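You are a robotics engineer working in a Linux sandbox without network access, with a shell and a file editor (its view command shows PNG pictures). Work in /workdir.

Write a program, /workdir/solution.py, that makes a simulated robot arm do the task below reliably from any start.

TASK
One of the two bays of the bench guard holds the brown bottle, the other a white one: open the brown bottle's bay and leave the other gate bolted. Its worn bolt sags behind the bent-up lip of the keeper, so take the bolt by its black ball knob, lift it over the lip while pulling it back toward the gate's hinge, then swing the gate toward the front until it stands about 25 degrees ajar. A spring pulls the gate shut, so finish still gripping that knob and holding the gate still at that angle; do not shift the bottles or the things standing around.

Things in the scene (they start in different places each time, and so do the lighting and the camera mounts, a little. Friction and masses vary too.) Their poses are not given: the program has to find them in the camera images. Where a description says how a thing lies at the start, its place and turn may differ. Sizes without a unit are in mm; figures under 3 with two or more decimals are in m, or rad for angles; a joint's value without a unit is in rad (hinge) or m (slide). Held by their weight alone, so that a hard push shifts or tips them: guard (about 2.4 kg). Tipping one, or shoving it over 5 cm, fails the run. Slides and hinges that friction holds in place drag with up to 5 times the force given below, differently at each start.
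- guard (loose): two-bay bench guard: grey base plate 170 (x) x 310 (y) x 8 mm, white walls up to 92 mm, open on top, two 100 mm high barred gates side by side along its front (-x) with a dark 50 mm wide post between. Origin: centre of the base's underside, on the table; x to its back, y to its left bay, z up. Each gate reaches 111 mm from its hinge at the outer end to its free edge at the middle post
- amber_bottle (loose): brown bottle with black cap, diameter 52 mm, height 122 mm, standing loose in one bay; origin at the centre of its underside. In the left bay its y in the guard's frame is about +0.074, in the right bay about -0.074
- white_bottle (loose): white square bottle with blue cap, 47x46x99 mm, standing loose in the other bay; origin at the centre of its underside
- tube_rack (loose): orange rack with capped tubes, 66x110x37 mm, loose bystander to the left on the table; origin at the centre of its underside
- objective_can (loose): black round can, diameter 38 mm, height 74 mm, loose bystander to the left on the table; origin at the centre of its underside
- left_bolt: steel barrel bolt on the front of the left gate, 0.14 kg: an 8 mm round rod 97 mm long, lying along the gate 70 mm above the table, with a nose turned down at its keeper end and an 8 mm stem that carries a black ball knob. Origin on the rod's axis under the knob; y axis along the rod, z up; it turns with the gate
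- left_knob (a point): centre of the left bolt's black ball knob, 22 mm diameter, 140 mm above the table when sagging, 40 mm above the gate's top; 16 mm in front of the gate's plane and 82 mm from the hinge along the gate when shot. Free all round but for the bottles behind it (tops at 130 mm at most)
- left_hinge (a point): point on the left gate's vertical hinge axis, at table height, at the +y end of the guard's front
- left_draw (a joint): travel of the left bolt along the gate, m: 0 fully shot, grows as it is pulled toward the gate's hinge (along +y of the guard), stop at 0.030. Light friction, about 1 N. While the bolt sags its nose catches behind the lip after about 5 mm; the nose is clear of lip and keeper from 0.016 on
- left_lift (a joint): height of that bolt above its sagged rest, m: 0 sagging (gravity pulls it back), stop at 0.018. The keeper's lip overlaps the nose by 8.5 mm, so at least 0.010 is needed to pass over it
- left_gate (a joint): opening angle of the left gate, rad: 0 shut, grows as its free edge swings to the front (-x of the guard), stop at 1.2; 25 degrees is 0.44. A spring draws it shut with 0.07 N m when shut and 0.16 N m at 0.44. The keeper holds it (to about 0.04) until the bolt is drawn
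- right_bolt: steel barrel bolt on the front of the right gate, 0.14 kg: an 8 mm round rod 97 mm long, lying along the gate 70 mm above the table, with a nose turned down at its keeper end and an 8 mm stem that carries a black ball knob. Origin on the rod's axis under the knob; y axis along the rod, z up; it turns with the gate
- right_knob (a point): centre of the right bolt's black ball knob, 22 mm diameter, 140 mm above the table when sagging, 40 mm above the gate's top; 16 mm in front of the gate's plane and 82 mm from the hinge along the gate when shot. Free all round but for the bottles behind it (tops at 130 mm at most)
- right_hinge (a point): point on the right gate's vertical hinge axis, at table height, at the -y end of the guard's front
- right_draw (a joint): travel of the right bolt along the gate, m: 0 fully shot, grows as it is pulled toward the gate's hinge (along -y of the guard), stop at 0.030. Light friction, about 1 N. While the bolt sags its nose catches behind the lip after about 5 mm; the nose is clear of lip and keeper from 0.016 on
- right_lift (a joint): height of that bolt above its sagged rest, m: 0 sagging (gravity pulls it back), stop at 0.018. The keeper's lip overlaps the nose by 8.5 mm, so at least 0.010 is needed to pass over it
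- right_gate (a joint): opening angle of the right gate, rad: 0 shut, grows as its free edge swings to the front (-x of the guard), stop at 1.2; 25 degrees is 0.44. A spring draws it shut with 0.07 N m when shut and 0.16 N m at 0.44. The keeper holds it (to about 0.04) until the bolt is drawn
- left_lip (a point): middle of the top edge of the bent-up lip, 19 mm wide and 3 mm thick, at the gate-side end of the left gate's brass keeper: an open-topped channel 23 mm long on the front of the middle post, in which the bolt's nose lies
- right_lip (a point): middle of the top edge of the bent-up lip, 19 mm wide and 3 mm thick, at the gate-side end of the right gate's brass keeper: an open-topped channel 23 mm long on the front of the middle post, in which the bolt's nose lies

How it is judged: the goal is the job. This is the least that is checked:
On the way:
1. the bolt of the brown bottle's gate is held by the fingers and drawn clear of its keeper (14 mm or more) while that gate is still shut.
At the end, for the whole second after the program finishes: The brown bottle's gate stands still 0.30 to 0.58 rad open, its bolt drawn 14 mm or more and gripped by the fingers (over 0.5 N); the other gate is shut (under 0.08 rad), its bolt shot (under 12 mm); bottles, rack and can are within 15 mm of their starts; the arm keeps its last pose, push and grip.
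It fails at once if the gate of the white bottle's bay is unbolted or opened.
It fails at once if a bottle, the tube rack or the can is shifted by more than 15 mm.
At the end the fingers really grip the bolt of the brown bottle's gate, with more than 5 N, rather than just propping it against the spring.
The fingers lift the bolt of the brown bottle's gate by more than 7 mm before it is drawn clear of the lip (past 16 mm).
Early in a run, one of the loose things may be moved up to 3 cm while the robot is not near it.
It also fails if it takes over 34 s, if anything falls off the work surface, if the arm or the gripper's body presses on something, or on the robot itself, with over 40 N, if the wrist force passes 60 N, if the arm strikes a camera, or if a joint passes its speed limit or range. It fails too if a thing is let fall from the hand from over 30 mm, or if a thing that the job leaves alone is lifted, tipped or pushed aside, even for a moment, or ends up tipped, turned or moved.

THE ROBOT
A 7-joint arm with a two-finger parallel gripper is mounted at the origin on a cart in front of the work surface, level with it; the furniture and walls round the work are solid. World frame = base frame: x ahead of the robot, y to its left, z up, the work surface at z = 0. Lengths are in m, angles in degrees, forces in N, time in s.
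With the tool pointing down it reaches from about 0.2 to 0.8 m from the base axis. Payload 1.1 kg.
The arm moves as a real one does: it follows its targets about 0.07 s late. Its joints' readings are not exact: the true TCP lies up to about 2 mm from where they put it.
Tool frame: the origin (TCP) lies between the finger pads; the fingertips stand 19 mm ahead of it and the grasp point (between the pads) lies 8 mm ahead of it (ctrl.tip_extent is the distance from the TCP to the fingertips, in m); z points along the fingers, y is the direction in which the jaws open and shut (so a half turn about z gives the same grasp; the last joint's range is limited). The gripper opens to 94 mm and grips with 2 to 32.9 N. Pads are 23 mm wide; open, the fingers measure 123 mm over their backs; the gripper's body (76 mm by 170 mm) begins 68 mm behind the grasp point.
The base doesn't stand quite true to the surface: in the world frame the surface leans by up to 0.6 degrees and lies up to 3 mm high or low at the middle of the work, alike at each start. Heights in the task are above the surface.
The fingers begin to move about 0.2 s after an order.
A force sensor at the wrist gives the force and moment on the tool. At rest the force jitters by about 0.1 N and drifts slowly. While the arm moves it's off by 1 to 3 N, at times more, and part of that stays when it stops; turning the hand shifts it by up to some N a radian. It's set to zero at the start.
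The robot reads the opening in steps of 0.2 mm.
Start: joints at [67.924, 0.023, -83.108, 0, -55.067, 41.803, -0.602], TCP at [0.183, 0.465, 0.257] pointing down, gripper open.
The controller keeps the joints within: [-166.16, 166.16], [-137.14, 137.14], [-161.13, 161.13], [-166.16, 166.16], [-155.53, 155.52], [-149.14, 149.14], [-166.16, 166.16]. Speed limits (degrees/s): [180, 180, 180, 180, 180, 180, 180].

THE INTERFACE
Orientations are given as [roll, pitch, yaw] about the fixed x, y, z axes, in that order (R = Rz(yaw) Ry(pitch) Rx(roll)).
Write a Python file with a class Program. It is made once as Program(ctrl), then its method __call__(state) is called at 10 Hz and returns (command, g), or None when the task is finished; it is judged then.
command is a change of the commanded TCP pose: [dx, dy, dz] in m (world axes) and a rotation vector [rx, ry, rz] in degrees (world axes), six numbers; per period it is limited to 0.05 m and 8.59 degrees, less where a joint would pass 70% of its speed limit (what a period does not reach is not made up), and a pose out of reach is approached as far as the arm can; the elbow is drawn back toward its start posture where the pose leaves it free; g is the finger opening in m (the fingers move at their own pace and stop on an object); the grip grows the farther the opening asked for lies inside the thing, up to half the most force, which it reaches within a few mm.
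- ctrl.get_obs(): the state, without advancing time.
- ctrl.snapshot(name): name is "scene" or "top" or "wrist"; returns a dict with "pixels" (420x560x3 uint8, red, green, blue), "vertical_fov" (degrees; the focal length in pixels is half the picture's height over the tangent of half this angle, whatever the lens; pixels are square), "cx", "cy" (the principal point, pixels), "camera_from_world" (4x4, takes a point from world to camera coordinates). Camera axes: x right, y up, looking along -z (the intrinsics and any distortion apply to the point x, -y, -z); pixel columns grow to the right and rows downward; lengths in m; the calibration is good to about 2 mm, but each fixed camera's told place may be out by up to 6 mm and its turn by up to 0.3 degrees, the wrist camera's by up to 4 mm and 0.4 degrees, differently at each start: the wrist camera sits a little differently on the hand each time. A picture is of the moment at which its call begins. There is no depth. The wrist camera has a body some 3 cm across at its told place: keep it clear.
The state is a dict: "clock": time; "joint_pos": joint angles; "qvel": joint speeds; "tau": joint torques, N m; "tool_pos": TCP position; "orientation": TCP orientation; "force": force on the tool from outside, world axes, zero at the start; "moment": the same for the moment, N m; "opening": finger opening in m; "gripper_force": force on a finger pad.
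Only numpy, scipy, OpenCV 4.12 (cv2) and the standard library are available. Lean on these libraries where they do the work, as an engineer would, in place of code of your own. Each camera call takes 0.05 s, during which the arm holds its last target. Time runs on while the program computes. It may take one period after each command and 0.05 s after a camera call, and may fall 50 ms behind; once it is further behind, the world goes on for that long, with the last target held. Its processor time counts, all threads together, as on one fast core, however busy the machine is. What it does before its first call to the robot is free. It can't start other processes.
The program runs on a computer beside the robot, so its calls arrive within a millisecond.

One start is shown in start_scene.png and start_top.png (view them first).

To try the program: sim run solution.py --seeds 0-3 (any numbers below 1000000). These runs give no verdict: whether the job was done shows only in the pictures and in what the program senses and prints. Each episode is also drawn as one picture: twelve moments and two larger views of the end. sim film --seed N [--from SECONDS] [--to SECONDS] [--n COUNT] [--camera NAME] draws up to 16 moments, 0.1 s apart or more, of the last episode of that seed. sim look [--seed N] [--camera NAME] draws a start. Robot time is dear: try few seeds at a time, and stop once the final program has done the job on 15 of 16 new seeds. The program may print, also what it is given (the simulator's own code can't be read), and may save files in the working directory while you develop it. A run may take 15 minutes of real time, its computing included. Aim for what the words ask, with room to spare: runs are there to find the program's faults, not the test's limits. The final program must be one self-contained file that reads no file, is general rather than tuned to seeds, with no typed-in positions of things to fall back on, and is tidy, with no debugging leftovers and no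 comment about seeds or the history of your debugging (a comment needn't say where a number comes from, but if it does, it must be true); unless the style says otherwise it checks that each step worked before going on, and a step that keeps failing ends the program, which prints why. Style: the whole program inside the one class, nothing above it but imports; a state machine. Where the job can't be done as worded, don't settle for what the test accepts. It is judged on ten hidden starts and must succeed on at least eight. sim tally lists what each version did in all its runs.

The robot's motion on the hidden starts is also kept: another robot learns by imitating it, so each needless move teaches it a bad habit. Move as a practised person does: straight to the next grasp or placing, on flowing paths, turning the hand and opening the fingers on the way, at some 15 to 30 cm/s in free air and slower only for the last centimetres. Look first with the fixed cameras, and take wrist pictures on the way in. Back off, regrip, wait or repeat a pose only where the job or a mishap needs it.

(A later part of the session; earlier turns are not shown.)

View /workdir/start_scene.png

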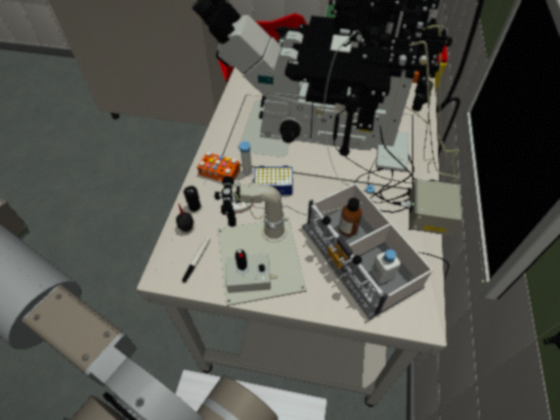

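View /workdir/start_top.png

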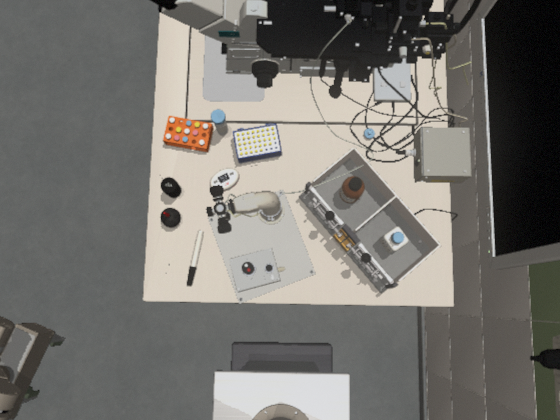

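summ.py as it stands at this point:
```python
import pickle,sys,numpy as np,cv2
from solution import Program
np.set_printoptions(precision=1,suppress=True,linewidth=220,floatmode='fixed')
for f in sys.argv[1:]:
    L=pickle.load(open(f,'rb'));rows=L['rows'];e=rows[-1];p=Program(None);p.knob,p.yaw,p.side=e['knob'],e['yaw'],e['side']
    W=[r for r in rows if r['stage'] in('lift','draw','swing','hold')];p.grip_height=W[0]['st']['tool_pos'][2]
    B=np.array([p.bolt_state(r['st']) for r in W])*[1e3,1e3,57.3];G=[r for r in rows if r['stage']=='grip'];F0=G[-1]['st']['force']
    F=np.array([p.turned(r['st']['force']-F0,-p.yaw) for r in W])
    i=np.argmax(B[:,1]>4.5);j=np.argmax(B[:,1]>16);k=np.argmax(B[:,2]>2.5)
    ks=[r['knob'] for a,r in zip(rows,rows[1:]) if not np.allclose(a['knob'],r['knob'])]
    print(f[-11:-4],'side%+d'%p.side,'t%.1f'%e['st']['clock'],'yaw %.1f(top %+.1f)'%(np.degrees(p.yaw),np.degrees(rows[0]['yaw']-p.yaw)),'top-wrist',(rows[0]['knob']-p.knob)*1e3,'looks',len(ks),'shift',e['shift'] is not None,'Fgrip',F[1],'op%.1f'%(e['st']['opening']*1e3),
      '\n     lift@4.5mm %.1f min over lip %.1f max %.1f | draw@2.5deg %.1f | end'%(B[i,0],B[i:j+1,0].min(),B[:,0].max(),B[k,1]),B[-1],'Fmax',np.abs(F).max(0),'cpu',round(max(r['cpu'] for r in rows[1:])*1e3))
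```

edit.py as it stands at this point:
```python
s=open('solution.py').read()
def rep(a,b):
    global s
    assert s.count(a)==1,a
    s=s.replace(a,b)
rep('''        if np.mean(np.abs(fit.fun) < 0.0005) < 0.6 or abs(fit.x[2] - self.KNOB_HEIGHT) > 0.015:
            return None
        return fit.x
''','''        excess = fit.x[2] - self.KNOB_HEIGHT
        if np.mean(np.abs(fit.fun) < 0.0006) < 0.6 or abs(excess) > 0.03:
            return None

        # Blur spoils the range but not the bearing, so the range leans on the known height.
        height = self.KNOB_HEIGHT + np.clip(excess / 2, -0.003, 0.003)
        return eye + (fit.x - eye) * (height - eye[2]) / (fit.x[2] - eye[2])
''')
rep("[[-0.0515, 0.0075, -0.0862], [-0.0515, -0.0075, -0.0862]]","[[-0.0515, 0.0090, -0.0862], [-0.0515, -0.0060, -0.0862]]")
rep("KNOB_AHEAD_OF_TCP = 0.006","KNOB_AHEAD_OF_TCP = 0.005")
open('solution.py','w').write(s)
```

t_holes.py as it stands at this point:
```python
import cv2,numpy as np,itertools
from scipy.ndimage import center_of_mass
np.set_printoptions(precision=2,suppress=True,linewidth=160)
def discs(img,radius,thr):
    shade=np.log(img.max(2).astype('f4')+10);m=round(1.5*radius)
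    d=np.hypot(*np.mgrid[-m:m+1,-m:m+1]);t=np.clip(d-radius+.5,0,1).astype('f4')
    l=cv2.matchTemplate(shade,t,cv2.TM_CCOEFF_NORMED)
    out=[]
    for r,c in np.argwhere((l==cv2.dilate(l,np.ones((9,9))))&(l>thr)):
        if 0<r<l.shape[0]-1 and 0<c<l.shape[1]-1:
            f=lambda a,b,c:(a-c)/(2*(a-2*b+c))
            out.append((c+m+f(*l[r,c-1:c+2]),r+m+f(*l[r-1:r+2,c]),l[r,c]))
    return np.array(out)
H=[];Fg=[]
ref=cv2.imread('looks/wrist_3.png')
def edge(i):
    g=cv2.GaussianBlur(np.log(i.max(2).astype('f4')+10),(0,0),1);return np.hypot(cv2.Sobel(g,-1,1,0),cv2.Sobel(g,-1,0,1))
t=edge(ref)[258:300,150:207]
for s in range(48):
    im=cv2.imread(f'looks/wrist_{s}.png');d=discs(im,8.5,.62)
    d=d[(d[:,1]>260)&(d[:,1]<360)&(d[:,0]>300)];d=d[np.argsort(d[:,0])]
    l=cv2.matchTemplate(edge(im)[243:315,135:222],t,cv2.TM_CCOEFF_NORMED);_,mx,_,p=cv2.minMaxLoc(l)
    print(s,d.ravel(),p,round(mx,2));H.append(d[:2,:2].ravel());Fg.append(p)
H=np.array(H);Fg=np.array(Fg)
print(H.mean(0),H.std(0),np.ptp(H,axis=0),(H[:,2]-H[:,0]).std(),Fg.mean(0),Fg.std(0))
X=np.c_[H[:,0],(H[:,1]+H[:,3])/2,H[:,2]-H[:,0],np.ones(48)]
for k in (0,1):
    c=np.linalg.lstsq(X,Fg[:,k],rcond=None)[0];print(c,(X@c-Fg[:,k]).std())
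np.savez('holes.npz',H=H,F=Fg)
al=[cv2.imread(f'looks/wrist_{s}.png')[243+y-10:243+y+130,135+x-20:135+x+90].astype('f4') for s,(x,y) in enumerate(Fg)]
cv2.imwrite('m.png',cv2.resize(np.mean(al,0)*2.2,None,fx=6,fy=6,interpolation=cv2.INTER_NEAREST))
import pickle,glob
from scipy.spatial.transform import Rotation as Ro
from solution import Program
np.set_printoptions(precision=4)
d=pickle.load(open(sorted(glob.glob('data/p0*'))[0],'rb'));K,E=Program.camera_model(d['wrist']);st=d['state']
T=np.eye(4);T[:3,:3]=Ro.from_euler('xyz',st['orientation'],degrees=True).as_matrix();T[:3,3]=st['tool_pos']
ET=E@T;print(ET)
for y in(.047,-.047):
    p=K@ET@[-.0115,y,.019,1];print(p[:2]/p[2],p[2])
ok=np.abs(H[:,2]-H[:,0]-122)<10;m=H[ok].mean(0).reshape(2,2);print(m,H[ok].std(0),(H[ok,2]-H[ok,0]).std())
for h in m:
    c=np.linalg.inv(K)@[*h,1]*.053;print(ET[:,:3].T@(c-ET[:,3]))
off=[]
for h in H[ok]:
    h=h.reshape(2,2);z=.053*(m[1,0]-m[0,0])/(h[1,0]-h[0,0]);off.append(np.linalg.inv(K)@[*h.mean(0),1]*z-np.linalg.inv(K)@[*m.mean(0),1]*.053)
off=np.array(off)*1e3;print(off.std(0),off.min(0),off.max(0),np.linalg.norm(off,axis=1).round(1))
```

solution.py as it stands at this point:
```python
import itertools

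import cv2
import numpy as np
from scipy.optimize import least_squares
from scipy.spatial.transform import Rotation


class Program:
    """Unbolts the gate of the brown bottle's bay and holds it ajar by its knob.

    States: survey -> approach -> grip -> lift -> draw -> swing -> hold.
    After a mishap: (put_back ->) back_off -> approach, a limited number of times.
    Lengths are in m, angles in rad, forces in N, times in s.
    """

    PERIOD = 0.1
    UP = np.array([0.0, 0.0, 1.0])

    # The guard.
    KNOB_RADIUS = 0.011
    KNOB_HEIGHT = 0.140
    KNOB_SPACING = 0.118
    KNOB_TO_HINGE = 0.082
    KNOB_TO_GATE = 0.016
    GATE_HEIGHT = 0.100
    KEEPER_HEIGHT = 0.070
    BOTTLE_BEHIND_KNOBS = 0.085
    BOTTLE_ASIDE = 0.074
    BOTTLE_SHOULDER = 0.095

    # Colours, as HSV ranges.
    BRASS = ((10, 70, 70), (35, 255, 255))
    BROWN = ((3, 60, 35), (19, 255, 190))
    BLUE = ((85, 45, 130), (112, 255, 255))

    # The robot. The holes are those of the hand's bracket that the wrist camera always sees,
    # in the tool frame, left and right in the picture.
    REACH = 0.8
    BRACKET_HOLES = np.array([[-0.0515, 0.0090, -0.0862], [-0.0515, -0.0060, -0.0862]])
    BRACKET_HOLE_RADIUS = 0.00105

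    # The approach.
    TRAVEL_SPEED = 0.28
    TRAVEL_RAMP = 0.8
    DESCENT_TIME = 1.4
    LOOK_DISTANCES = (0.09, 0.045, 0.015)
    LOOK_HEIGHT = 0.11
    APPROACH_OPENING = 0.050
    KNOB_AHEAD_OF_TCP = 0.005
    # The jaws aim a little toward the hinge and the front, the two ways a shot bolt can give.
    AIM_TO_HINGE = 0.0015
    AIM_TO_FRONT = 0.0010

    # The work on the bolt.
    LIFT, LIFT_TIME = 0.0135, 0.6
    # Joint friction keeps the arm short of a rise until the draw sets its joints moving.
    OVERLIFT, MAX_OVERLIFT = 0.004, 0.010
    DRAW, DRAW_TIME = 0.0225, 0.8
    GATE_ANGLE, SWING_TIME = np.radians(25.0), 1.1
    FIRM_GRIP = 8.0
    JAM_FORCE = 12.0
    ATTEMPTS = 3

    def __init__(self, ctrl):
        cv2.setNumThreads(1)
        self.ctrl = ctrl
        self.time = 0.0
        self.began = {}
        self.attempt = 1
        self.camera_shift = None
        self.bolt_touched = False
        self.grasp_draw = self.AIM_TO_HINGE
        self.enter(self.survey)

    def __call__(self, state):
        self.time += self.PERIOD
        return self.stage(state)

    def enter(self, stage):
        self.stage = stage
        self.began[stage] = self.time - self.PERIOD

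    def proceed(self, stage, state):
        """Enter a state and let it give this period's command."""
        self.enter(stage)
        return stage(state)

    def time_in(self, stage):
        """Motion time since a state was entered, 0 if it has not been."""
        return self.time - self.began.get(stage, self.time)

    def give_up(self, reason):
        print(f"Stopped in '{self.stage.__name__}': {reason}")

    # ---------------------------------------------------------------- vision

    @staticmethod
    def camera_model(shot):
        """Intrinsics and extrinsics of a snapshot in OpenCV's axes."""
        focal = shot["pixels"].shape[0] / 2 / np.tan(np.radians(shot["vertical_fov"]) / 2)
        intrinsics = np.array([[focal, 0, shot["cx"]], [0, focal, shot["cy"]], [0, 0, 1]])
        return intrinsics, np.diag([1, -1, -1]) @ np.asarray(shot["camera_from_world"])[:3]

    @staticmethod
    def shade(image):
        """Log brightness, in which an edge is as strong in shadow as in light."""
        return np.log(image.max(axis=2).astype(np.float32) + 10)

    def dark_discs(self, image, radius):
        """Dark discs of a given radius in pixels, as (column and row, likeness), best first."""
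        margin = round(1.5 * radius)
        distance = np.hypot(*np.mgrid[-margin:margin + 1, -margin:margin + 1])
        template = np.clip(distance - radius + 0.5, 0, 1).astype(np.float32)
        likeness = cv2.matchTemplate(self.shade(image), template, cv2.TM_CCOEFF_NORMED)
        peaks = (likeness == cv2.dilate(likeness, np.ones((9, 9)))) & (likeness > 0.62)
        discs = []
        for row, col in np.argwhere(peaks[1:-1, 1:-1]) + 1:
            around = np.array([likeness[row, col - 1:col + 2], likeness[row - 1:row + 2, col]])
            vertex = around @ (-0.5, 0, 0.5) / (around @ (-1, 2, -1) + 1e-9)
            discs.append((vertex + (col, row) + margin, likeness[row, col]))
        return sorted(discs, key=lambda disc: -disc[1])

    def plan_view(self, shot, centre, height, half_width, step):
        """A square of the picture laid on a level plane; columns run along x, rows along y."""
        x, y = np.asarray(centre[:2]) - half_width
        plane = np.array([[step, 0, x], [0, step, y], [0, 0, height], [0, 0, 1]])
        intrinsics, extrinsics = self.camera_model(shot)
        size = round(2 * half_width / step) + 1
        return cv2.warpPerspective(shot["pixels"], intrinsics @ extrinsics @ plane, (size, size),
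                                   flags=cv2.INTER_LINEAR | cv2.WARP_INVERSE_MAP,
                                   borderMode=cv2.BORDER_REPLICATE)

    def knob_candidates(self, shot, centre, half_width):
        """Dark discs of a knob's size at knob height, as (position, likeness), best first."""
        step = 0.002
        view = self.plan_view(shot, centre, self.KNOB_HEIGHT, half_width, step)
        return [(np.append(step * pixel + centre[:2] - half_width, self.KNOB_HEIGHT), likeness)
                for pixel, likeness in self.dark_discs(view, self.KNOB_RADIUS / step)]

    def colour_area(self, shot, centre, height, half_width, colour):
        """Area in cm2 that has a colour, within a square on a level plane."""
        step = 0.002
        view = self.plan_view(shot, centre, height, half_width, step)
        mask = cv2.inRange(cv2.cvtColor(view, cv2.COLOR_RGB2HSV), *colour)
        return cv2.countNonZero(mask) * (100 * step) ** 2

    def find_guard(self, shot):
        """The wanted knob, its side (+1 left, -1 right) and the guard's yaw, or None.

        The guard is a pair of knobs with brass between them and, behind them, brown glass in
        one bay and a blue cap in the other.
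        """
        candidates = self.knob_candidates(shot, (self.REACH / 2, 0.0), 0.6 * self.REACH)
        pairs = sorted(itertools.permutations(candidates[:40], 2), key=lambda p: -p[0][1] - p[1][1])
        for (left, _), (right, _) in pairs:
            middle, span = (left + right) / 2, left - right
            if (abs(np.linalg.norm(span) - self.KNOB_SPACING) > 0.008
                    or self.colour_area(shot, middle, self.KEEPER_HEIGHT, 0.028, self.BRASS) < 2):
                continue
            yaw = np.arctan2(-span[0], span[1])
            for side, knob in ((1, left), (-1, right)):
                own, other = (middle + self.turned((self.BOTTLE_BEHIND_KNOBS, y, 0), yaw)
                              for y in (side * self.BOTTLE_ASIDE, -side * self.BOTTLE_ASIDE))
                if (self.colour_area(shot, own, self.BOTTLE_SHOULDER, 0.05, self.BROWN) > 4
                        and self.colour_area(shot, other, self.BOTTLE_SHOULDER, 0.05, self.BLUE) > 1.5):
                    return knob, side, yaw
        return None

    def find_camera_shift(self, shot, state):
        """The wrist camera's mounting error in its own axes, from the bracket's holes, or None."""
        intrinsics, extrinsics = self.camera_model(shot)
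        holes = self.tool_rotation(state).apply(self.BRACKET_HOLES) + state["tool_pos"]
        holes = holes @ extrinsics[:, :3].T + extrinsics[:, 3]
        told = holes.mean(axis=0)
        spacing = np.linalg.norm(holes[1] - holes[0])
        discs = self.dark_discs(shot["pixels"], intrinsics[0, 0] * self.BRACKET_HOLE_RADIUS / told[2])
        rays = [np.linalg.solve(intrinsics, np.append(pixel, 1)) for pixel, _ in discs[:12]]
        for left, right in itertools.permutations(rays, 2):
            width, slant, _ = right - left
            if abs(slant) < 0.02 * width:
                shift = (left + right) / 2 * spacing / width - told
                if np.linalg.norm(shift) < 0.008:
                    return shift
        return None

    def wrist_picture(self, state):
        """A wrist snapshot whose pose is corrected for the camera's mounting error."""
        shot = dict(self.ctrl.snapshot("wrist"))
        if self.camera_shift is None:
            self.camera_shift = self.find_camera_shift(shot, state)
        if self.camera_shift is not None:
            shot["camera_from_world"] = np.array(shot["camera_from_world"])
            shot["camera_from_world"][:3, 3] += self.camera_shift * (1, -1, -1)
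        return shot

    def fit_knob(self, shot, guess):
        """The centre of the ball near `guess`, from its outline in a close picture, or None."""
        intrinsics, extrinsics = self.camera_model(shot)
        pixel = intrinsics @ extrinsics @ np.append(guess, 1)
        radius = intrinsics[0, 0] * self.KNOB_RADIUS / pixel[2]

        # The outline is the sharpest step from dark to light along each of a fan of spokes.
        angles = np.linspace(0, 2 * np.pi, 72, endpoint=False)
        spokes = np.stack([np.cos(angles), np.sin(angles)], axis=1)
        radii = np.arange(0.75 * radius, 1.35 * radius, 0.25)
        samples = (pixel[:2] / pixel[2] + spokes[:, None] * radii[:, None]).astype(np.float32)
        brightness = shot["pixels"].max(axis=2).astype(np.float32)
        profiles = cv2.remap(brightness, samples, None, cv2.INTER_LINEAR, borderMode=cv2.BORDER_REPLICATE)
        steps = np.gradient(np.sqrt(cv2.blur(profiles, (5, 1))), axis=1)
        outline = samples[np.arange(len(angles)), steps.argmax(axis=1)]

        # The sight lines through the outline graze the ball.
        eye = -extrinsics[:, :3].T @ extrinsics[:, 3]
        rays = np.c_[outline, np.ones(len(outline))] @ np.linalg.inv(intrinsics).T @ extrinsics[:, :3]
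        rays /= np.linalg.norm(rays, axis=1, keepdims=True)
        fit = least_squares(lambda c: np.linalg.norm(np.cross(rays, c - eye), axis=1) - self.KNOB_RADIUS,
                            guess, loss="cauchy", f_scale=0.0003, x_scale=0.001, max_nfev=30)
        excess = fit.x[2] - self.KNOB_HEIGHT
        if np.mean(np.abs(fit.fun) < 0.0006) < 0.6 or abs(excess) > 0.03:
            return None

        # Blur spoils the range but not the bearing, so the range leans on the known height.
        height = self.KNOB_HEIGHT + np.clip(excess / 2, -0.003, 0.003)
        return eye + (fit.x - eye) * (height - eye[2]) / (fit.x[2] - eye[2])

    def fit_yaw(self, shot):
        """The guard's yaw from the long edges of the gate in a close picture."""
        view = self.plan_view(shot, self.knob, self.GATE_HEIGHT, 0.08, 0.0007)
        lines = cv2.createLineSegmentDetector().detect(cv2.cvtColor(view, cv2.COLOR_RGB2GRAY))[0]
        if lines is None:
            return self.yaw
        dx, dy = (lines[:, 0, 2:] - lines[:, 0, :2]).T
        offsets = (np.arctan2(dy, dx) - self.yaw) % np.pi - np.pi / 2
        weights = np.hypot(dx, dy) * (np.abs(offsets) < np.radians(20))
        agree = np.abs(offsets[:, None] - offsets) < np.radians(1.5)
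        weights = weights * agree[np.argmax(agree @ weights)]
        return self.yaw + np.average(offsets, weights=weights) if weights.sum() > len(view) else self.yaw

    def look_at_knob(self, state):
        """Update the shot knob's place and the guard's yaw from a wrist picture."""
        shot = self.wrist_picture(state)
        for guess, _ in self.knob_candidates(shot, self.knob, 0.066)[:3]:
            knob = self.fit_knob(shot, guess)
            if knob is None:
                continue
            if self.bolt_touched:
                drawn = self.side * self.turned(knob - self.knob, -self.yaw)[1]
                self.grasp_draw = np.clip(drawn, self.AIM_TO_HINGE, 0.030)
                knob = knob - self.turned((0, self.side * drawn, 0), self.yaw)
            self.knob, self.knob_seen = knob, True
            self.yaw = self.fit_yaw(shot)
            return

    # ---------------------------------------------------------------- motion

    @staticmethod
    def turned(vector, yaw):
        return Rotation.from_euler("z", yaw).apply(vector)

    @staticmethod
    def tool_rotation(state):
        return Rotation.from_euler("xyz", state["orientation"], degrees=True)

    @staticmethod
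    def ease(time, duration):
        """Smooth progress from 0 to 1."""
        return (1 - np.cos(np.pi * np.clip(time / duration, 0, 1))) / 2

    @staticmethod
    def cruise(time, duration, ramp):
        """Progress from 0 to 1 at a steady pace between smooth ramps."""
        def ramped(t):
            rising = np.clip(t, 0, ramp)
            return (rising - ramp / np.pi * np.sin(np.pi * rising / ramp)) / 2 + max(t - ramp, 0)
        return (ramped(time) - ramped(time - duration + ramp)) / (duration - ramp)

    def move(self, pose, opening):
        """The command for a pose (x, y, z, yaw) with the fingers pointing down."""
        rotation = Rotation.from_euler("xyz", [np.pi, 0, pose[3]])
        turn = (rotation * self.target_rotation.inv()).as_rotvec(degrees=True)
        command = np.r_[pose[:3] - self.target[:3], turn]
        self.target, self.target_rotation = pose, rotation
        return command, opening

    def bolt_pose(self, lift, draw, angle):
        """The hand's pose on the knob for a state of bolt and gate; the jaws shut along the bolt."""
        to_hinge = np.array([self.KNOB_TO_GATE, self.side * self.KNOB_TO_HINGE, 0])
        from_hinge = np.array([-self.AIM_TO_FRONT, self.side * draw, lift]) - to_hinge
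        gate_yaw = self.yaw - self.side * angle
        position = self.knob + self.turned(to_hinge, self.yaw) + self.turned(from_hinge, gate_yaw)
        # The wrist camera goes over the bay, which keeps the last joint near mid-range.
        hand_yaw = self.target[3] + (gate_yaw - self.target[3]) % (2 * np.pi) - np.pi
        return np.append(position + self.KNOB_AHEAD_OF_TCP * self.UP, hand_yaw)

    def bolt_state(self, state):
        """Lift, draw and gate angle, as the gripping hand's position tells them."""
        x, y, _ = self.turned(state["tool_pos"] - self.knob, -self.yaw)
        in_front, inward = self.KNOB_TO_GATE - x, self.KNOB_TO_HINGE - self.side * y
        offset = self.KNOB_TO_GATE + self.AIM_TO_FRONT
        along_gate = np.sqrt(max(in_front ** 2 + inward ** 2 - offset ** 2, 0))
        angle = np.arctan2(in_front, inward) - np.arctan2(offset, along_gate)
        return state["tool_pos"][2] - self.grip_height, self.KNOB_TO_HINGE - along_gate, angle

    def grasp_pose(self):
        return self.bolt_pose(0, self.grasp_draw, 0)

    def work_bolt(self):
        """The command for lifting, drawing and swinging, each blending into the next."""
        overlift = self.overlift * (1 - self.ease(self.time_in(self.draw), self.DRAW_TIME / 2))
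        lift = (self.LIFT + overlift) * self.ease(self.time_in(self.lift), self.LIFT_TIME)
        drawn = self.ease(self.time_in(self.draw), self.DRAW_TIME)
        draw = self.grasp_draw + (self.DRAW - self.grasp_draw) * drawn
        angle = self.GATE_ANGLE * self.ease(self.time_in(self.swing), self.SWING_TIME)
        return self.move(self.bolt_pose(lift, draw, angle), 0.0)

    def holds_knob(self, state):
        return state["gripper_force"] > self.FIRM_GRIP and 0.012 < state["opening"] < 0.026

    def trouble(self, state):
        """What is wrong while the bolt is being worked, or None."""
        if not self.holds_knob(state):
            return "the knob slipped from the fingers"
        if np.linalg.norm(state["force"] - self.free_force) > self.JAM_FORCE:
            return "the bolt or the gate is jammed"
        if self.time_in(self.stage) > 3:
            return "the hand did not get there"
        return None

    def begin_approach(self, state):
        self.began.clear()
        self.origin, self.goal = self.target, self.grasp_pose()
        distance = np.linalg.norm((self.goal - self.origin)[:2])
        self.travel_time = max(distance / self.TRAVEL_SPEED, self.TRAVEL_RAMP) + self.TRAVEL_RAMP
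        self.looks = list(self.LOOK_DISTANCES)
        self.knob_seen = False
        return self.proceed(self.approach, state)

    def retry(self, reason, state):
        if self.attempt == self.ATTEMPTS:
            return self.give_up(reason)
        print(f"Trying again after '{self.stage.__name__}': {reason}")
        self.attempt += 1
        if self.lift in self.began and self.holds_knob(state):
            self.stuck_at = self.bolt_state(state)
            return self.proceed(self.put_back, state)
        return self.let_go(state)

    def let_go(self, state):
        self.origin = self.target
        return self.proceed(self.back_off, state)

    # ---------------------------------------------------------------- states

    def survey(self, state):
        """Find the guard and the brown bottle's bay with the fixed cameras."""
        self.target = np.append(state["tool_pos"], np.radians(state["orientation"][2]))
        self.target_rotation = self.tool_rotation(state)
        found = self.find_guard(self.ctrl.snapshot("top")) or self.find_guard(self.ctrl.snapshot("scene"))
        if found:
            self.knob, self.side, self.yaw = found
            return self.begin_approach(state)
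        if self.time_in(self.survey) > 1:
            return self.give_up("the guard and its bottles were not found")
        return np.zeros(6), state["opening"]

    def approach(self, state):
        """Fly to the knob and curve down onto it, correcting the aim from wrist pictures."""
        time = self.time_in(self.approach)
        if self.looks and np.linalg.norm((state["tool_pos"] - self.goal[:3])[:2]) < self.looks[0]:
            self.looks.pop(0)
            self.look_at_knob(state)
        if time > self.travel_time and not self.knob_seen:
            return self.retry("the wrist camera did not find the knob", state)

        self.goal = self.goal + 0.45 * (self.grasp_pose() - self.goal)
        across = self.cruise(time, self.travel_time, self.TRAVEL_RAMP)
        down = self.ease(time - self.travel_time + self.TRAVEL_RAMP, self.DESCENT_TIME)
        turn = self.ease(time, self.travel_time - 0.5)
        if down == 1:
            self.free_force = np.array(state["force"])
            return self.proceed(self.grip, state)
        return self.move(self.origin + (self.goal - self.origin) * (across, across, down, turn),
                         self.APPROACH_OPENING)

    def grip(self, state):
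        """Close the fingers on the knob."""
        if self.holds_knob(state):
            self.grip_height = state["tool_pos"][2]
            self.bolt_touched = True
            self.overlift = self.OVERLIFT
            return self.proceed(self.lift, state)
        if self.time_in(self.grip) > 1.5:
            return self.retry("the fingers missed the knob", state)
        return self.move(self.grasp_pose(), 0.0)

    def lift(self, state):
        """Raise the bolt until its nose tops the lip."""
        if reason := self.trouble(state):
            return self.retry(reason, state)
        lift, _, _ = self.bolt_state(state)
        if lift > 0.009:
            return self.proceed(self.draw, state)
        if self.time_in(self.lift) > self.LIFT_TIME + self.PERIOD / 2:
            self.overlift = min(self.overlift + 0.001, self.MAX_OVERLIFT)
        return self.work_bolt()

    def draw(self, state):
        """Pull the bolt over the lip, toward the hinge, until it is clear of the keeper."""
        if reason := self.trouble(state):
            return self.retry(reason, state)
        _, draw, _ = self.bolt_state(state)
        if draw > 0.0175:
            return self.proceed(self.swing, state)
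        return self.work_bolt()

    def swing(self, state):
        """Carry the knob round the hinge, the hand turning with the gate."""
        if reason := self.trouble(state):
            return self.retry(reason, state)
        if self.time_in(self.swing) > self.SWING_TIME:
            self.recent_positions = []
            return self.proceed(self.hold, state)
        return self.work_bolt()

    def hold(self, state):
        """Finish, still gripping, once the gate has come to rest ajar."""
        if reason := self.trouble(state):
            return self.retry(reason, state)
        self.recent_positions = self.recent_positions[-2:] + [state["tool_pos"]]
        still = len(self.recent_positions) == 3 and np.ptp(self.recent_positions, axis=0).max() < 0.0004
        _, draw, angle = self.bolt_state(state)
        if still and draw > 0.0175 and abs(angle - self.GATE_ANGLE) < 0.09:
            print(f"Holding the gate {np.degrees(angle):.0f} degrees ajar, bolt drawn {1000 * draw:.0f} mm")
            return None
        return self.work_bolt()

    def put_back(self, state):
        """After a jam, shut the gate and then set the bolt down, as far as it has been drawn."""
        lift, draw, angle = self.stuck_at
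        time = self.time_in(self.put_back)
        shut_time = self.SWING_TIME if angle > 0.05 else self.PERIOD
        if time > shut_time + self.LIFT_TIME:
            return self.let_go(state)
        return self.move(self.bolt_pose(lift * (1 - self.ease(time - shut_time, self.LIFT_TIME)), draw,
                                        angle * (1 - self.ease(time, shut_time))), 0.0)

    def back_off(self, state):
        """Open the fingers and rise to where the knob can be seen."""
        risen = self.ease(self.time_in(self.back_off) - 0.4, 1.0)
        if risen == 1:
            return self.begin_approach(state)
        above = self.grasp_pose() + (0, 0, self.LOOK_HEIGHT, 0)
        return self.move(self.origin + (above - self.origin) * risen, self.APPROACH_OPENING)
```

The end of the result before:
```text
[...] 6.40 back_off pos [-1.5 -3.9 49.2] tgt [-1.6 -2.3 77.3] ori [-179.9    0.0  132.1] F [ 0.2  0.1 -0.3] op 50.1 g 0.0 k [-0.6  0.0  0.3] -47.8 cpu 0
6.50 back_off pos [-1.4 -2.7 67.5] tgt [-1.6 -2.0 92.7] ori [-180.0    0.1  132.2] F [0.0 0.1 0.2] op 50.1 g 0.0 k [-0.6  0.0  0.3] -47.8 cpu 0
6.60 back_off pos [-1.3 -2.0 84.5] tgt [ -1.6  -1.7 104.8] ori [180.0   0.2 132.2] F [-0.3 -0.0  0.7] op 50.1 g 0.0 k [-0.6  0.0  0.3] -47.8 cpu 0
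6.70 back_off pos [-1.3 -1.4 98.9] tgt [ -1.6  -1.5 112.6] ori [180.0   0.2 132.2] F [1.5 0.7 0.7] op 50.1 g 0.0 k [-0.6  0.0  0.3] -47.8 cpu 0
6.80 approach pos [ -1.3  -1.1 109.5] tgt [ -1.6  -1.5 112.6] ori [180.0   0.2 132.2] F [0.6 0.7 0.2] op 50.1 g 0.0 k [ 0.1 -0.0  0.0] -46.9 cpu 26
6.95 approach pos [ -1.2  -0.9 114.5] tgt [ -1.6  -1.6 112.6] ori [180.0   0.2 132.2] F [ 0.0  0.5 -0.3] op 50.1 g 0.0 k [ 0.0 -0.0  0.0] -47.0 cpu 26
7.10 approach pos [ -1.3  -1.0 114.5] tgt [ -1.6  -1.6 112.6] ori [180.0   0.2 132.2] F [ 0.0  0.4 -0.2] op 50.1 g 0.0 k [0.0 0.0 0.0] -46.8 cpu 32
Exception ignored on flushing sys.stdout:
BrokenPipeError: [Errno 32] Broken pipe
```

```bash
cd /workdir; mv data/run_* old; sed -i 's/LIFT, LIFT_TIME = 0.0135, 0.6/LIFT, LIFT_TIME = 0.0125, 0.6/' solution.py
cat > f4.py <<'E'
_P=Program
class Program(_P):
    def hold(s,st):
        if not hasattr(s,'n'):
            r=super().hold(st)
            if r is not None: return r
            s.n=0; P=[]
            for i in range(20):
                s.raw.snapshot('top'); P.append(s.bolt_state(s.raw.get_obs()))
            print('held, no commands: ptp mm,mm,deg',np.ptp(P,axis=0)*[1e3,1e3,57.3]); s.P=[]
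        s.n+=1; s.P.append(s.bolt_state(st))
        if s.n>12: print('zero commands:',np.ptp(s.P,axis=0)*[1e3,1e3,57.3],np.round(np.array(s.P)[:,2]*57.3,2)); return None
        return np.zeros(6),0.
E
cat solution.py dev_tail.py f4.py > dev.py; sim run dev.py --seeds 20,23,5 2>&1| grep -v drawn,; python3 summ.py data/run_*; sed -n '/# -* motion/,$p' solution.py
```

```text
seed 20: ran (11.15 s)
  peaks (forces smoothed over 0.04 s; joint_speed as a share of its limit): {'wrist_N': 5.11, 'joint_speed': 0.24}
  printed:
    Holding the gate 25 degrees ajar, bolt drawn 24 mm
    held, no commands: ptp mm,mm,deg [0.03741921 0.58983877 0.28785834]
    zero commands: [0.03257866 0.65012178 0.34064949] [25.3  25.64 25.64 25.63 25.64 25.63 25.62 25.63 25.65 25.62 25.64 25.64
     25.64]
    data/run_1799216207755.pkl side 1 hold t=9.70
seed 23: ran (10.65 s)
  peaks (forces smoothed over 0.04 s; joint_speed as a share of its limit): {'wrist_N': 4.96, 'joint_speed': 0.27}
  printed:
    Holding the gate 24 degrees ajar, bolt drawn 23 mm
    held, no commands: ptp mm,mm,deg [0.25038861 0.57583236 0.81809227]
    zero commands: [0.76082973 1.10904265 1.41202672] [23.97 24.83 24.83 24.84 25.01 25.02 25.04 25.04 25.04 25.03 25.04 25.14
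     25.38]
    data/run_1799216211570.pkl side -1 hold t=9.20
seed 5: ran (11.45 s)
  peaks (forces smoothed over 0.04 s; joint_speed as a share of its limit): {'wrist_N': 5.21, 'joint_speed': 0.23}
  printed:
    Holding the gate 26 degrees ajar, bolt drawn 23 mm
    held, no commands: ptp mm,mm,deg [0.0772299  0.55889279 0.2901913 ]
    zero commands: [0.07752605 0.58843464 0.31620279] [25.74 26.05 26.05 26.05 26.04 26.05 26.05 26.04 26.04 26.05 26.05 26.02
     26.04]
    data/run_1799216211281.pkl side 1 hold t=10.00
3 run
6207755 side+1 t9.7 yaw -41.9(top -0.2) top-wrist [-2.4 -6.0  1.2] looks 3 shift True Fgrip [-0.8 -1.4  0.6] op20.8 
     lift@4.5mm 15.5 min over lip 13.6 max 15.5 | draw@2.5deg 25.2 | end [12.7 22.9 25.6] Fmax [5.2 4.2 2.3] cpu 108
6211281 side+1 t10.0 yaw -46.0(top +0.1) top-wrist [-3.1  0.9  2.7] looks 3 shift True Fgrip [-1.2 -1.8  0.7] op20.8 
     lift@4.5mm 15.5 min over lip 13.0 max 15.5 | draw@2.5deg 24.9 | end [12.7 22.8 26.0] Fmax [4.9 4.9 2.6] cpu 110
6211570 side-1 t9.2 yaw -48.1(top -0.4) top-wrist [ 0.0 -2.9  2.1] looks 3 shift True Fgrip [-0.4 -0.6 -0.1] op20.8 
     lift@4.5mm 15.8 min over lip 13.6 max 16.4 | draw@2.5deg 22.8 | end [12.3 22.1 25.4] Fmax [5.4 2.4 2.8] cpu 107
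    # ---------------------------------------------------------------- motion

    @staticmethod
    def turned(vector, yaw):
        return Rotation.from_euler("z", yaw).apply(vector)

    @staticmethod
    def tool_rotation(state):
        return Rotation.from_euler("xyz", state["orientation"], degrees=True)

    @staticmethod
    def ease(time, duration):
        """Smooth progress from 0 to 1."""
        return (1 - np.cos(np.pi * np.clip(time / duration, 0, 1))) / 2

    @staticmethod
    def cruise(time, duration, ramp):
        """Progress from 0 to 1 at a steady pace between smooth ramps."""
        def ramped(t):
            rising = np.clip(t, 0, ramp)
            return (rising - ramp / np.pi * np.sin(np.pi * rising / ramp)) / 2 + max(t - ramp, 0)
        return (ramped(time) - ramped(time - duration + ramp)) / (duration - ramp)

    def move(self, pose, opening):
        """The command for a pose (x, y, z, yaw) with the fingers pointing down."""
        rotation = Rotation.from_euler("xyz", [np.pi, 0, pose[3]])
        turn = (rotation * self.target_rotation.inv()).as_rotvec(degrees=True)
        command = np.r_[pose[:3] - self.target[:3], turn]
        self.target, self.target_rotation = pose, rotation
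        return command, opening

    def bolt_pose(self, lift, draw, angle):
        """The hand's pose on the knob for a state of bolt and gate; the jaws shut along the bolt."""
        to_hinge = np.array([self.KNOB_TO_GATE, self.side * self.KNOB_TO_HINGE, 0])
        from_hinge = np.array([-self.AIM_TO_FRONT, self.side * draw, lift]) - to_hinge
        gate_yaw = self.yaw - self.side * angle
        position = self.knob + self.turned(to_hinge, self.yaw) + self.turned(from_hinge, gate_yaw)
        # The wrist camera goes over the bay, which keeps the last joint near mid-range.
        hand_yaw = self.target[3] + (gate_yaw - self.target[3]) % (2 * np.pi) - np.pi
        return np.append(position + self.KNOB_AHEAD_OF_TCP * self.UP, hand_yaw)

    def bolt_state(self, state):
        """Lift, draw and gate angle, as the gripping hand's position tells them."""
        x, y, _ = self.turned(state["tool_pos"] - self.knob, -self.yaw)
        in_front, inward = self.KNOB_TO_GATE - x, self.KNOB_TO_HINGE - self.side * y
        offset = self.KNOB_TO_GATE + self.AIM_TO_FRONT
        along_gate = np.sqrt(max(in_front ** 2 + inward ** 2 - offset ** 2, 0))
        angle = np.arctan2(in_front, inward) - np.arctan2(offset, along_gate)
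        return state["tool_pos"][2] - self.grip_height, self.KNOB_TO_HINGE - along_gate, angle

    def grasp_pose(self):
        return self.bolt_pose(0, self.grasp_draw, 0)

    def work_bolt(self):
        """The command for lifting, drawing and swinging, each blending into the next."""
        overlift = self.overlift * (1 - self.ease(self.time_in(self.draw), self.DRAW_TIME / 2))
        lift = (self.LIFT + overlift) * self.ease(self.time_in(self.lift), self.LIFT_TIME)
        drawn = self.ease(self.time_in(self.draw), self.DRAW_TIME)
        draw = self.grasp_draw + (self.DRAW - self.grasp_draw) * drawn
        angle = self.GATE_ANGLE * self.ease(self.time_in(self.swing), self.SWING_TIME)
        return self.move(self.bolt_pose(lift, draw, angle), 0.0)

    def holds_knob(self, state):
        return state["gripper_force"] > self.FIRM_GRIP and 0.012 < state["opening"] < 0.026

    def trouble(self, state):
        """What is wrong while the bolt is being worked, or None."""
        if not self.holds_knob(state):
            return "the knob slipped from the fingers"
        if np.linalg.norm(state["force"] - self.free_force) > self.JAM_FORCE:
            return "the bolt or the gate is jammed"
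        if self.time_in(self.stage) > 3:
            return "the hand did not get there"
        return None

    def begin_approach(self, state):
        self.began.clear()
        self.origin, self.goal = self.target, self.grasp_pose()
        distance = np.linalg.norm((self.goal - self.origin)[:2])
        self.travel_time = max(distance / self.TRAVEL_SPEED, self.TRAVEL_RAMP) + self.TRAVEL_RAMP
        self.looks = list(self.LOOK_DISTANCES)
        self.knob_seen = False
        return self.proceed(self.approach, state)

    def retry(self, reason, state):
        if self.attempt == self.ATTEMPTS:
            return self.give_up(reason)
        print(f"Trying again after '{self.stage.__name__}': {reason}")
        self.attempt += 1
        if self.lift in self.began and self.holds_knob(state):
            self.stuck_at = self.bolt_state(state)
            return self.proceed(self.put_back, state)
        return self.let_go(state)

    def let_go(self, state):
        self.origin = self.target
        return self.proceed(self.back_off, state)

    # ---------------------------------------------------------------- states

    def survey(self, state):
        """Find the guard and the brown bottle's bay with the fixed cameras."""
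        self.target = np.append(state["tool_pos"], np.radians(state["orientation"][2]))
        self.target_rotation = self.tool_rotation(state)
        found = self.find_guard(self.ctrl.snapshot("top")) or self.find_guard(self.ctrl.snapshot("scene"))
        if found:
            self.knob, self.side, self.yaw = found
            return self.begin_approach(state)
        if self.time_in(self.survey) > 1:
            return self.give_up("the guard and its bottles were not found")
        return np.zeros(6), state["opening"]

    def approach(self, state):
        """Fly to the knob and curve down onto it, correcting the aim from wrist pictures."""
        time = self.time_in(self.approach)
        if self.looks and np.linalg.norm((state["tool_pos"] - self.goal[:3])[:2]) < self.looks[0]:
            self.looks.pop(0)
            self.look_at_knob(state)
        if time > self.travel_time and not self.knob_seen:
            return self.retry("the wrist camera did not find the knob", state)

        self.goal = self.goal + 0.45 * (self.grasp_pose() - self.goal)
        across = self.cruise(time, self.travel_time, self.TRAVEL_RAMP)
        down = self.ease(time - self.travel_time + self.TRAVEL_RAMP, self.DESCENT_TIME)
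        turn = self.ease(time, self.travel_time - 0.5)
        if down == 1:
            self.free_force = np.array(state["force"])
            return self.proceed(self.grip, state)
        return self.move(self.origin + (self.goal - self.origin) * (across, across, down, turn),
                         self.APPROACH_OPENING)

    def grip(self, state):
        """Close the fingers on the knob."""
        if self.holds_knob(state):
            self.grip_height = state["tool_pos"][2]
            self.bolt_touched = True
            self.overlift = self.OVERLIFT
            return self.proceed(self.lift, state)
        if self.time_in(self.grip) > 1.5:
            return self.retry("the fingers missed the knob", state)
        return self.move(self.grasp_pose(), 0.0)

    def lift(self, state):
        """Raise the bolt until its nose tops the lip."""
        if reason := self.trouble(state):
            return self.retry(reason, state)
        lift, _, _ = self.bolt_state(state)
        if lift > 0.009:
            return self.proceed(self.draw, state)
        if self.time_in(self.lift) > self.LIFT_TIME + self.PERIOD / 2:
            self.overlift = min(self.overlift + 0.001, self.MAX_OVERLIFT)
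        return self.work_bolt()

    def draw(self, state):
        """Pull the bolt over the lip, toward the hinge, until it is clear of the keeper."""
        if reason := self.trouble(state):
            return self.retry(reason, state)
        _, draw, _ = self.bolt_state(state)
        if draw > 0.0175:
            return self.proceed(self.swing, state)
        return self.work_bolt()

    def swing(self, state):
        """Carry the knob round the hinge, the hand turning with the gate."""
        if reason := self.trouble(state):
            return self.retry(reason, state)
        if self.time_in(self.swing) > self.SWING_TIME:
            self.recent_positions = []
            return self.proceed(self.hold, state)
        return self.work_bolt()

    def hold(self, state):
        """Finish, still gripping, once the gate has come to rest ajar."""
        if reason := self.trouble(state):
            return self.retry(reason, state)
        self.recent_positions = self.recent_positions[-2:] + [state["tool_pos"]]
        still = len(self.recent_positions) == 3 and np.ptp(self.recent_positions, axis=0).max() < 0.0004
        _, draw, angle = self.bolt_state(state)
        if still and draw > 0.0175 and abs(angle - self.GATE_ANGLE) < 0.09:
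            print(f"Holding the gate {np.degrees(angle):.0f} degrees ajar, bolt drawn {1000 * draw:.0f} mm")
            return None
        return self.work_bolt()

    def put_back(self, state):
        """After a jam, shut the gate and then set the bolt down, as far as it has been drawn."""
        lift, draw, angle = self.stuck_at
        time = self.time_in(self.put_back)
        shut_time = self.SWING_TIME if angle > 0.05 else self.PERIOD
        if time > shut_time + self.LIFT_TIME:
            return self.let_go(state)
        return self.move(self.bolt_pose(lift * (1 - self.ease(time - shut_time, self.LIFT_TIME)), draw,
                                        angle * (1 - self.ease(time, shut_time))), 0.0)

    def back_off(self, state):
        """Open the fingers and rise to where the knob can be seen."""
        risen = self.ease(self.time_in(self.back_off) - 0.4, 1.0)
        if risen == 1:
            return self.begin_approach(state)
        above = self.grasp_pose() + (0, 0, self.LOOK_HEIGHT, 0)
        return self.move(self.origin + (above - self.origin) * risen, self.APPROACH_OPENING)
```

```bash
cd /workdir; mv data/run_* old; cat > f4.py <<'E'
_P=Program
class Program(_P):
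    def hold(s,st):
        np.set_printoptions(precision=2,suppress=True,linewidth=200)
        s.P=getattr(s,'P',[])+[np.r_[s.bolt_state(st)[2]*57.3,st['joint_pos']]]
        if len(s.P)<8: return s.work_bolt()
        for i in range(10):
            s.raw.snapshot('top');s.raw.snapshot('top'); o=s.raw.get_obs(); s.P.append(np.r_[s.bolt_state(o)[2]*57.3,o['joint_pos']])
        print(np.array(s.P)); return None
E
cat solution.py dev_tail.py f4.py > dev.py; sim run dev.py --seeds 23,30 2>&1| grep -v drawn,
```

```text
seed 23: ran (9.85 s)
  peaks (forces smoothed over 0.04 s; joint_speed as a share of its limit): {'wrist_N': 4.81, 'joint_speed': 0.27}
  printed:
    [[  23.33  -26.09  -11.57 -105.48   -0.07  -56.17   29.55   -2.53]
     [  23.77  -26.09  -11.61 -105.53   -0.07  -56.2    29.55   -2.9 ]
     [  23.89  -26.09  -11.61 -105.53   -0.07  -56.22   29.55   -2.93]
     [  23.97  -26.09  -11.61 -105.54   -0.07  -56.22   29.55   -2.93]
     [  24.06  -26.09  -11.62 -105.55   -0.07  -56.23   29.55   -2.94]
     [  24.11  -26.09  -11.61 -105.56   -0.08  -56.23   29.54   -2.94]
     [  24.25  -26.09  -11.62 -105.56   -0.07  -56.25   29.54   -2.94]
     [  24.3   -26.09  -11.61 -105.57   -0.07  -56.25   29.54   -2.94]
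     [  24.32  -26.09  -11.61 -105.57   -0.07  -56.25   29.54   -2.94]
     [  24.36  -26.09  -11.61 -105.57   -0.07  -56.24   29.56   -2.94]
     [  24.58  -26.09  -11.61 -105.57   -0.07  -56.24   29.6    -2.94]
     [  24.65  -26.1   -11.62 -105.57   -0.05  -56.25   29.61   -2.94]
     [  25.03  -26.09  -11.61 -105.57   -0.01  -56.29   29.64   -2.94]
     [  25.05  -26.09  -11.62 -105.57   -0.01  -56.29   29.64   -2.94]
     [  25.05  -26.09  -11.61 -105.57   -0.01  -56.29   29.64   -2.94]
     [  25.05  -26.09  -11.61 -105.57   -0.01  -56.29   29.64   -2.94]
     [  25.06  -26.09  -11.61 -105.57   -0.01  -56.29   29.64   -2.94]
     [  25.05  -26.09  -11.62 -105.57   -0.01  -56.29   29.64   -2.94]]
    data/run_1799216259623.pkl side -1 hold t=7.40
seed 30: ran (9.75 s)
  peaks (forces smoothed over 0.04 s; joint_speed as a share of its limit): {'wrist_N': 4.84, 'joint_speed': 0.23}
  printed:
    [[ 23.03  -6.61   6.58 -88.93  -0.13 -49.76  34.64  58.91]
     [ 23.44  -6.57   6.41 -89.09  -0.12 -49.76  34.49  59.3 ]
     [ 23.64  -6.57   6.25 -89.2   -0.12 -49.76  34.44  59.33]
     [ 24.23  -6.56   6.16 -89.28  -0.11 -49.84  34.44  59.33]
     [ 24.51  -6.56   6.1  -89.34  -0.11 -49.88  34.44  59.32]
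     [ 24.75  -6.57   6.08 -89.38  -0.11 -49.92  34.44  59.32]
     [ 24.9   -6.57   6.07 -89.4   -0.11 -49.94  34.44  59.32]
     [ 25.01  -6.57   6.07 -89.41  -0.11 -49.96  34.43  59.32]
     [ 25.09  -6.56   6.07 -89.42  -0.11 -49.97  34.43  59.32]
     [ 25.13  -6.56   6.07 -89.42  -0.11 -49.98  34.44  59.32]
     [ 25.16  -6.56   6.07 -89.43  -0.11 -49.98  34.44  59.32]
     [ 25.16  -6.57   6.07 -89.43  -0.11 -49.99  34.44  59.32]
     [ 25.17  -6.57   6.07 -89.43  -0.11 -49.99  34.44  59.33]
     [ 25.19  -6.56   6.07 -89.43  -0.11 -49.99  34.44  59.34]
     [ 25.19  -6.56   6.07 -89.43  -0.11 -49.99  34.44  59.34]
     [ 25.2   -6.56   6.07 -89.43  -0.11 -49.99  34.44  59.34]
     [ 25.19  -6.57   6.07 -89.43  -0.11 -49.99  34.44  59.34]
     [ 25.2   -6.56   6.07 -89.43  -0.11 -49.99  34.44  59.34]]
    data/run_1799216261278.pkl side 1 hold t=7.30
2 run
```

```bash
cd /workdir; mv data/run_* old; cat > edit.py <<'E'
s=open('solution.py').read()
def rep(a,b,n=1):
    global s
    assert s.count(a)==n,a
    s=s.replace(a,b)
rep('''        self.recent_positions = self.recent_positions[-2:] + [state["tool_pos"]]
        still = len(self.recent_positions) == 3 and np.ptp(self.recent_positions, axis=0).max() < 0.0004
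''','''        self.positions.append(np.array(state["tool_pos"]))
        still = len(self.positions) >= 4 and np.ptp(self.positions[-4:], axis=0).max() < 0.0003
''')
rep("self.recent_positions = []","self.positions = []")
rep("lift > 0.009","lift > self.LIFT_TO_START_DRAW")
rep("draw > 0.0175","draw > self.DRAW_CLEAR",2)
rep("< 0.09:","< self.ANGLE_TOLERANCE:")
rep("self.AIM_TO_HINGE, 0.030)","self.AIM_TO_HINGE, self.DRAW_STOP)")
rep("time_in(self.stage) > 3:","time_in(self.stage) > self.STEP_TIMEOUT:")
rep('''    FIRM_GRIP = 8.0
''','''
    # The checks.
    LIFT_TO_START_DRAW = 0.009
    DRAW_CLEAR = 0.0175
    ANGLE_TOLERANCE = 0.09
    STEP_TIMEOUT = 3.0
    FIRM_GRIP = 8.0
''')
rep('''    GATE_HEIGHT =''','''    DRAW_STOP = 0.030
    GATE_HEIGHT =''')
rep('''    # The robot. The holes are those of the hand's bracket that the wrist camera always sees,
    # in the tool frame, left and right in the picture.''','''    # The robot. Two holes in a bracket on the hand are always in the wrist camera's view;
    # their places in the tool frame were measured from wrist pictures, against the fingers.''')
rep('''    def begin_approach(self, state):
''','''    def begin_approach(self, state):
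        """Plan the flight from the present target to the knob and set off."""
''')
rep('''    def retry(self, reason, state):
''','''    def retry(self, reason, state):
        """Start over from above the knob, or end the program if the attempts are used up."""
''')
open('solution.py','w').write(s)
E
python3 edit.py; cat > t_all.py <<'E'
import pickle,glob,cv2,numpy as np
from solution import Program
p=Program(None);d=pickle.load(open(sorted(glob.glob('data/p0*'))[0],'rb'))
G=[p.find_guard(dict(d['top'],pixels=cv2.imread(f'looks/top_{s}.png')[...,::-1].copy())) for s in range(48)]
print([g and g[1] for g in G],[g and round(np.degrees(g[2])) for g in G])
S=[p.find_camera_shift(dict(d['wrist'],pixels=cv2.imread(f'looks/wrist_{s}.png')[...,::-1].copy()),d['state']) for s in range(48)]
print([None if x is None else round(np.linalg.norm(x)*1e3,1).item() for x in S])
E
python3 t_all.py; python3 -m pyflakes solution.py; awk 'length>110' solution.py; sim run solution.py --seeds 1000-1007
```

```text
[-1, -1, -1, -1, -1, 1, 1, -1, 1, 1, -1, 1, -1, -1, 1, 1, -1, 1, 1, 1, 1, 1, 1, -1, -1, -1, 1, -1, -1, -1, 1, -1, 1, -1, 1, 1, -1, -1, 1, 1, 1, 1, -1, -1, -1, 1, -1, -1] [-51, -36, -48, -42, -48, -46, -47, -47, -38, -40, -47, -51, -50, -46, -37, -49, -46, -45, -49, -49, -42, -51, -42, -51, -44, -47, -41, -47, -49, -47, -43, -44, -46, -47, -40, -38, -45, -42, -42, -46, -51, -39, -42, -38, -36, -39, -41, -48]
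[4.1, 2.8, 4.3, 1.9, 3.5, 3.2, 3.3, 1.0, 2.1, 3.0, 4.3, 4.6, 2.2, 3.4, 3.7, 2.5, 3.4, 2.2, 4.3, 2.7, 1.7, 1.0, 3.3, 3.3, 2.8, 3.1, 4.1, 3.4, 1.7, 3.7, 4.4, 3.6, 1.8, 2.8, 3.5, 4.9, 3.5, 3.6, 3.5, 2.8, 3.9, 2.6, 1.9, 1.6, 2.6, 3.3, 1.3, 2.7]
seed 1000: ran (8.4 s)
  peaks (forces smoothed over 0.04 s; joint_speed as a share of its limit): {'wrist_N': 4.89, 'joint_speed': 0.26}
  printed:
    Holding the gate 24 degrees ajar, bolt drawn 23 mm
seed 1001: ran (8.7 s)
  peaks (forces smoothed over 0.04 s; joint_speed as a share of its limit): {'wrist_N': 6.75, 'joint_speed': 0.28}
  printed:
    Holding the gate 24 degrees ajar, bolt drawn 24 mm
seed 1002: ran (8.8 s)
  peaks (forces smoothed over 0.04 s; joint_speed as a share of its limit): {'wrist_N': 5.25, 'joint_speed': 0.23}
  printed:
    Holding the gate 25 degrees ajar, bolt drawn 23 mm
seed 1003: ran (9.0 s)
  peaks (forces smoothed over 0.04 s; joint_speed as a share of its limit): {'wrist_N': 6.09, 'joint_speed': 0.28}
  printed:
    Holding the gate 25 degrees ajar, bolt drawn 22 mm
seed 1004: ran (9.3 s)
  peaks (forces smoothed over 0.04 s; joint_speed as a share of its limit): {'wrist_N': 5.3, 'joint_speed': 0.24}
  printed:
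    Holding the gate 25 degrees ajar, bolt drawn 23 mm
seed 1005: ran (8.8 s)
  peaks (forces smoothed over 0.04 s; joint_speed as a share of its limit): {'wrist_N': 5.25, 'joint_speed': 0.24}
  printed:
    Holding the gate 25 degrees ajar, bolt drawn 23 mm
seed 1006: ran (8.5 s)
  peaks (forces smoothed over 0.04 s; joint_speed as a share of its limit): {'wrist_N': 5.01, 'joint_speed': 0.27}
  printed:
    Holding the gate 24 degrees ajar, bolt drawn 23 mm
seed 1007: ran (8.6 s)
  peaks (forces smoothed over 0.04 s; joint_speed as a share of its limit): {'wrist_N': 5.67, 'joint_speed': 0.23}
  printed:
    Holding the gate 25 degrees ajar, bolt drawn 24 mm
seed 1000 drawn, picture: /workdir/pics/film_28_1000.png
seed 1001 drawn, picture: /workdir/pics/film_28_1001.png
seed 1002 drawn, picture: /workdir/pics/film_28_1002.png
seed 1003 drawn, picture: /workdir/pics/film_28_1003.png
seed 1004 drawn, picture: /workdir/pics/film_28_1004.png
seed 1005 drawn, picture: /workdir/pics/film_28_1005.png
seed 1006 drawn, picture: /workdir/pics/film_28_1006.png
seed 1007 drawn, picture: /workdir/pics/film_28_1007.png
8 run
```

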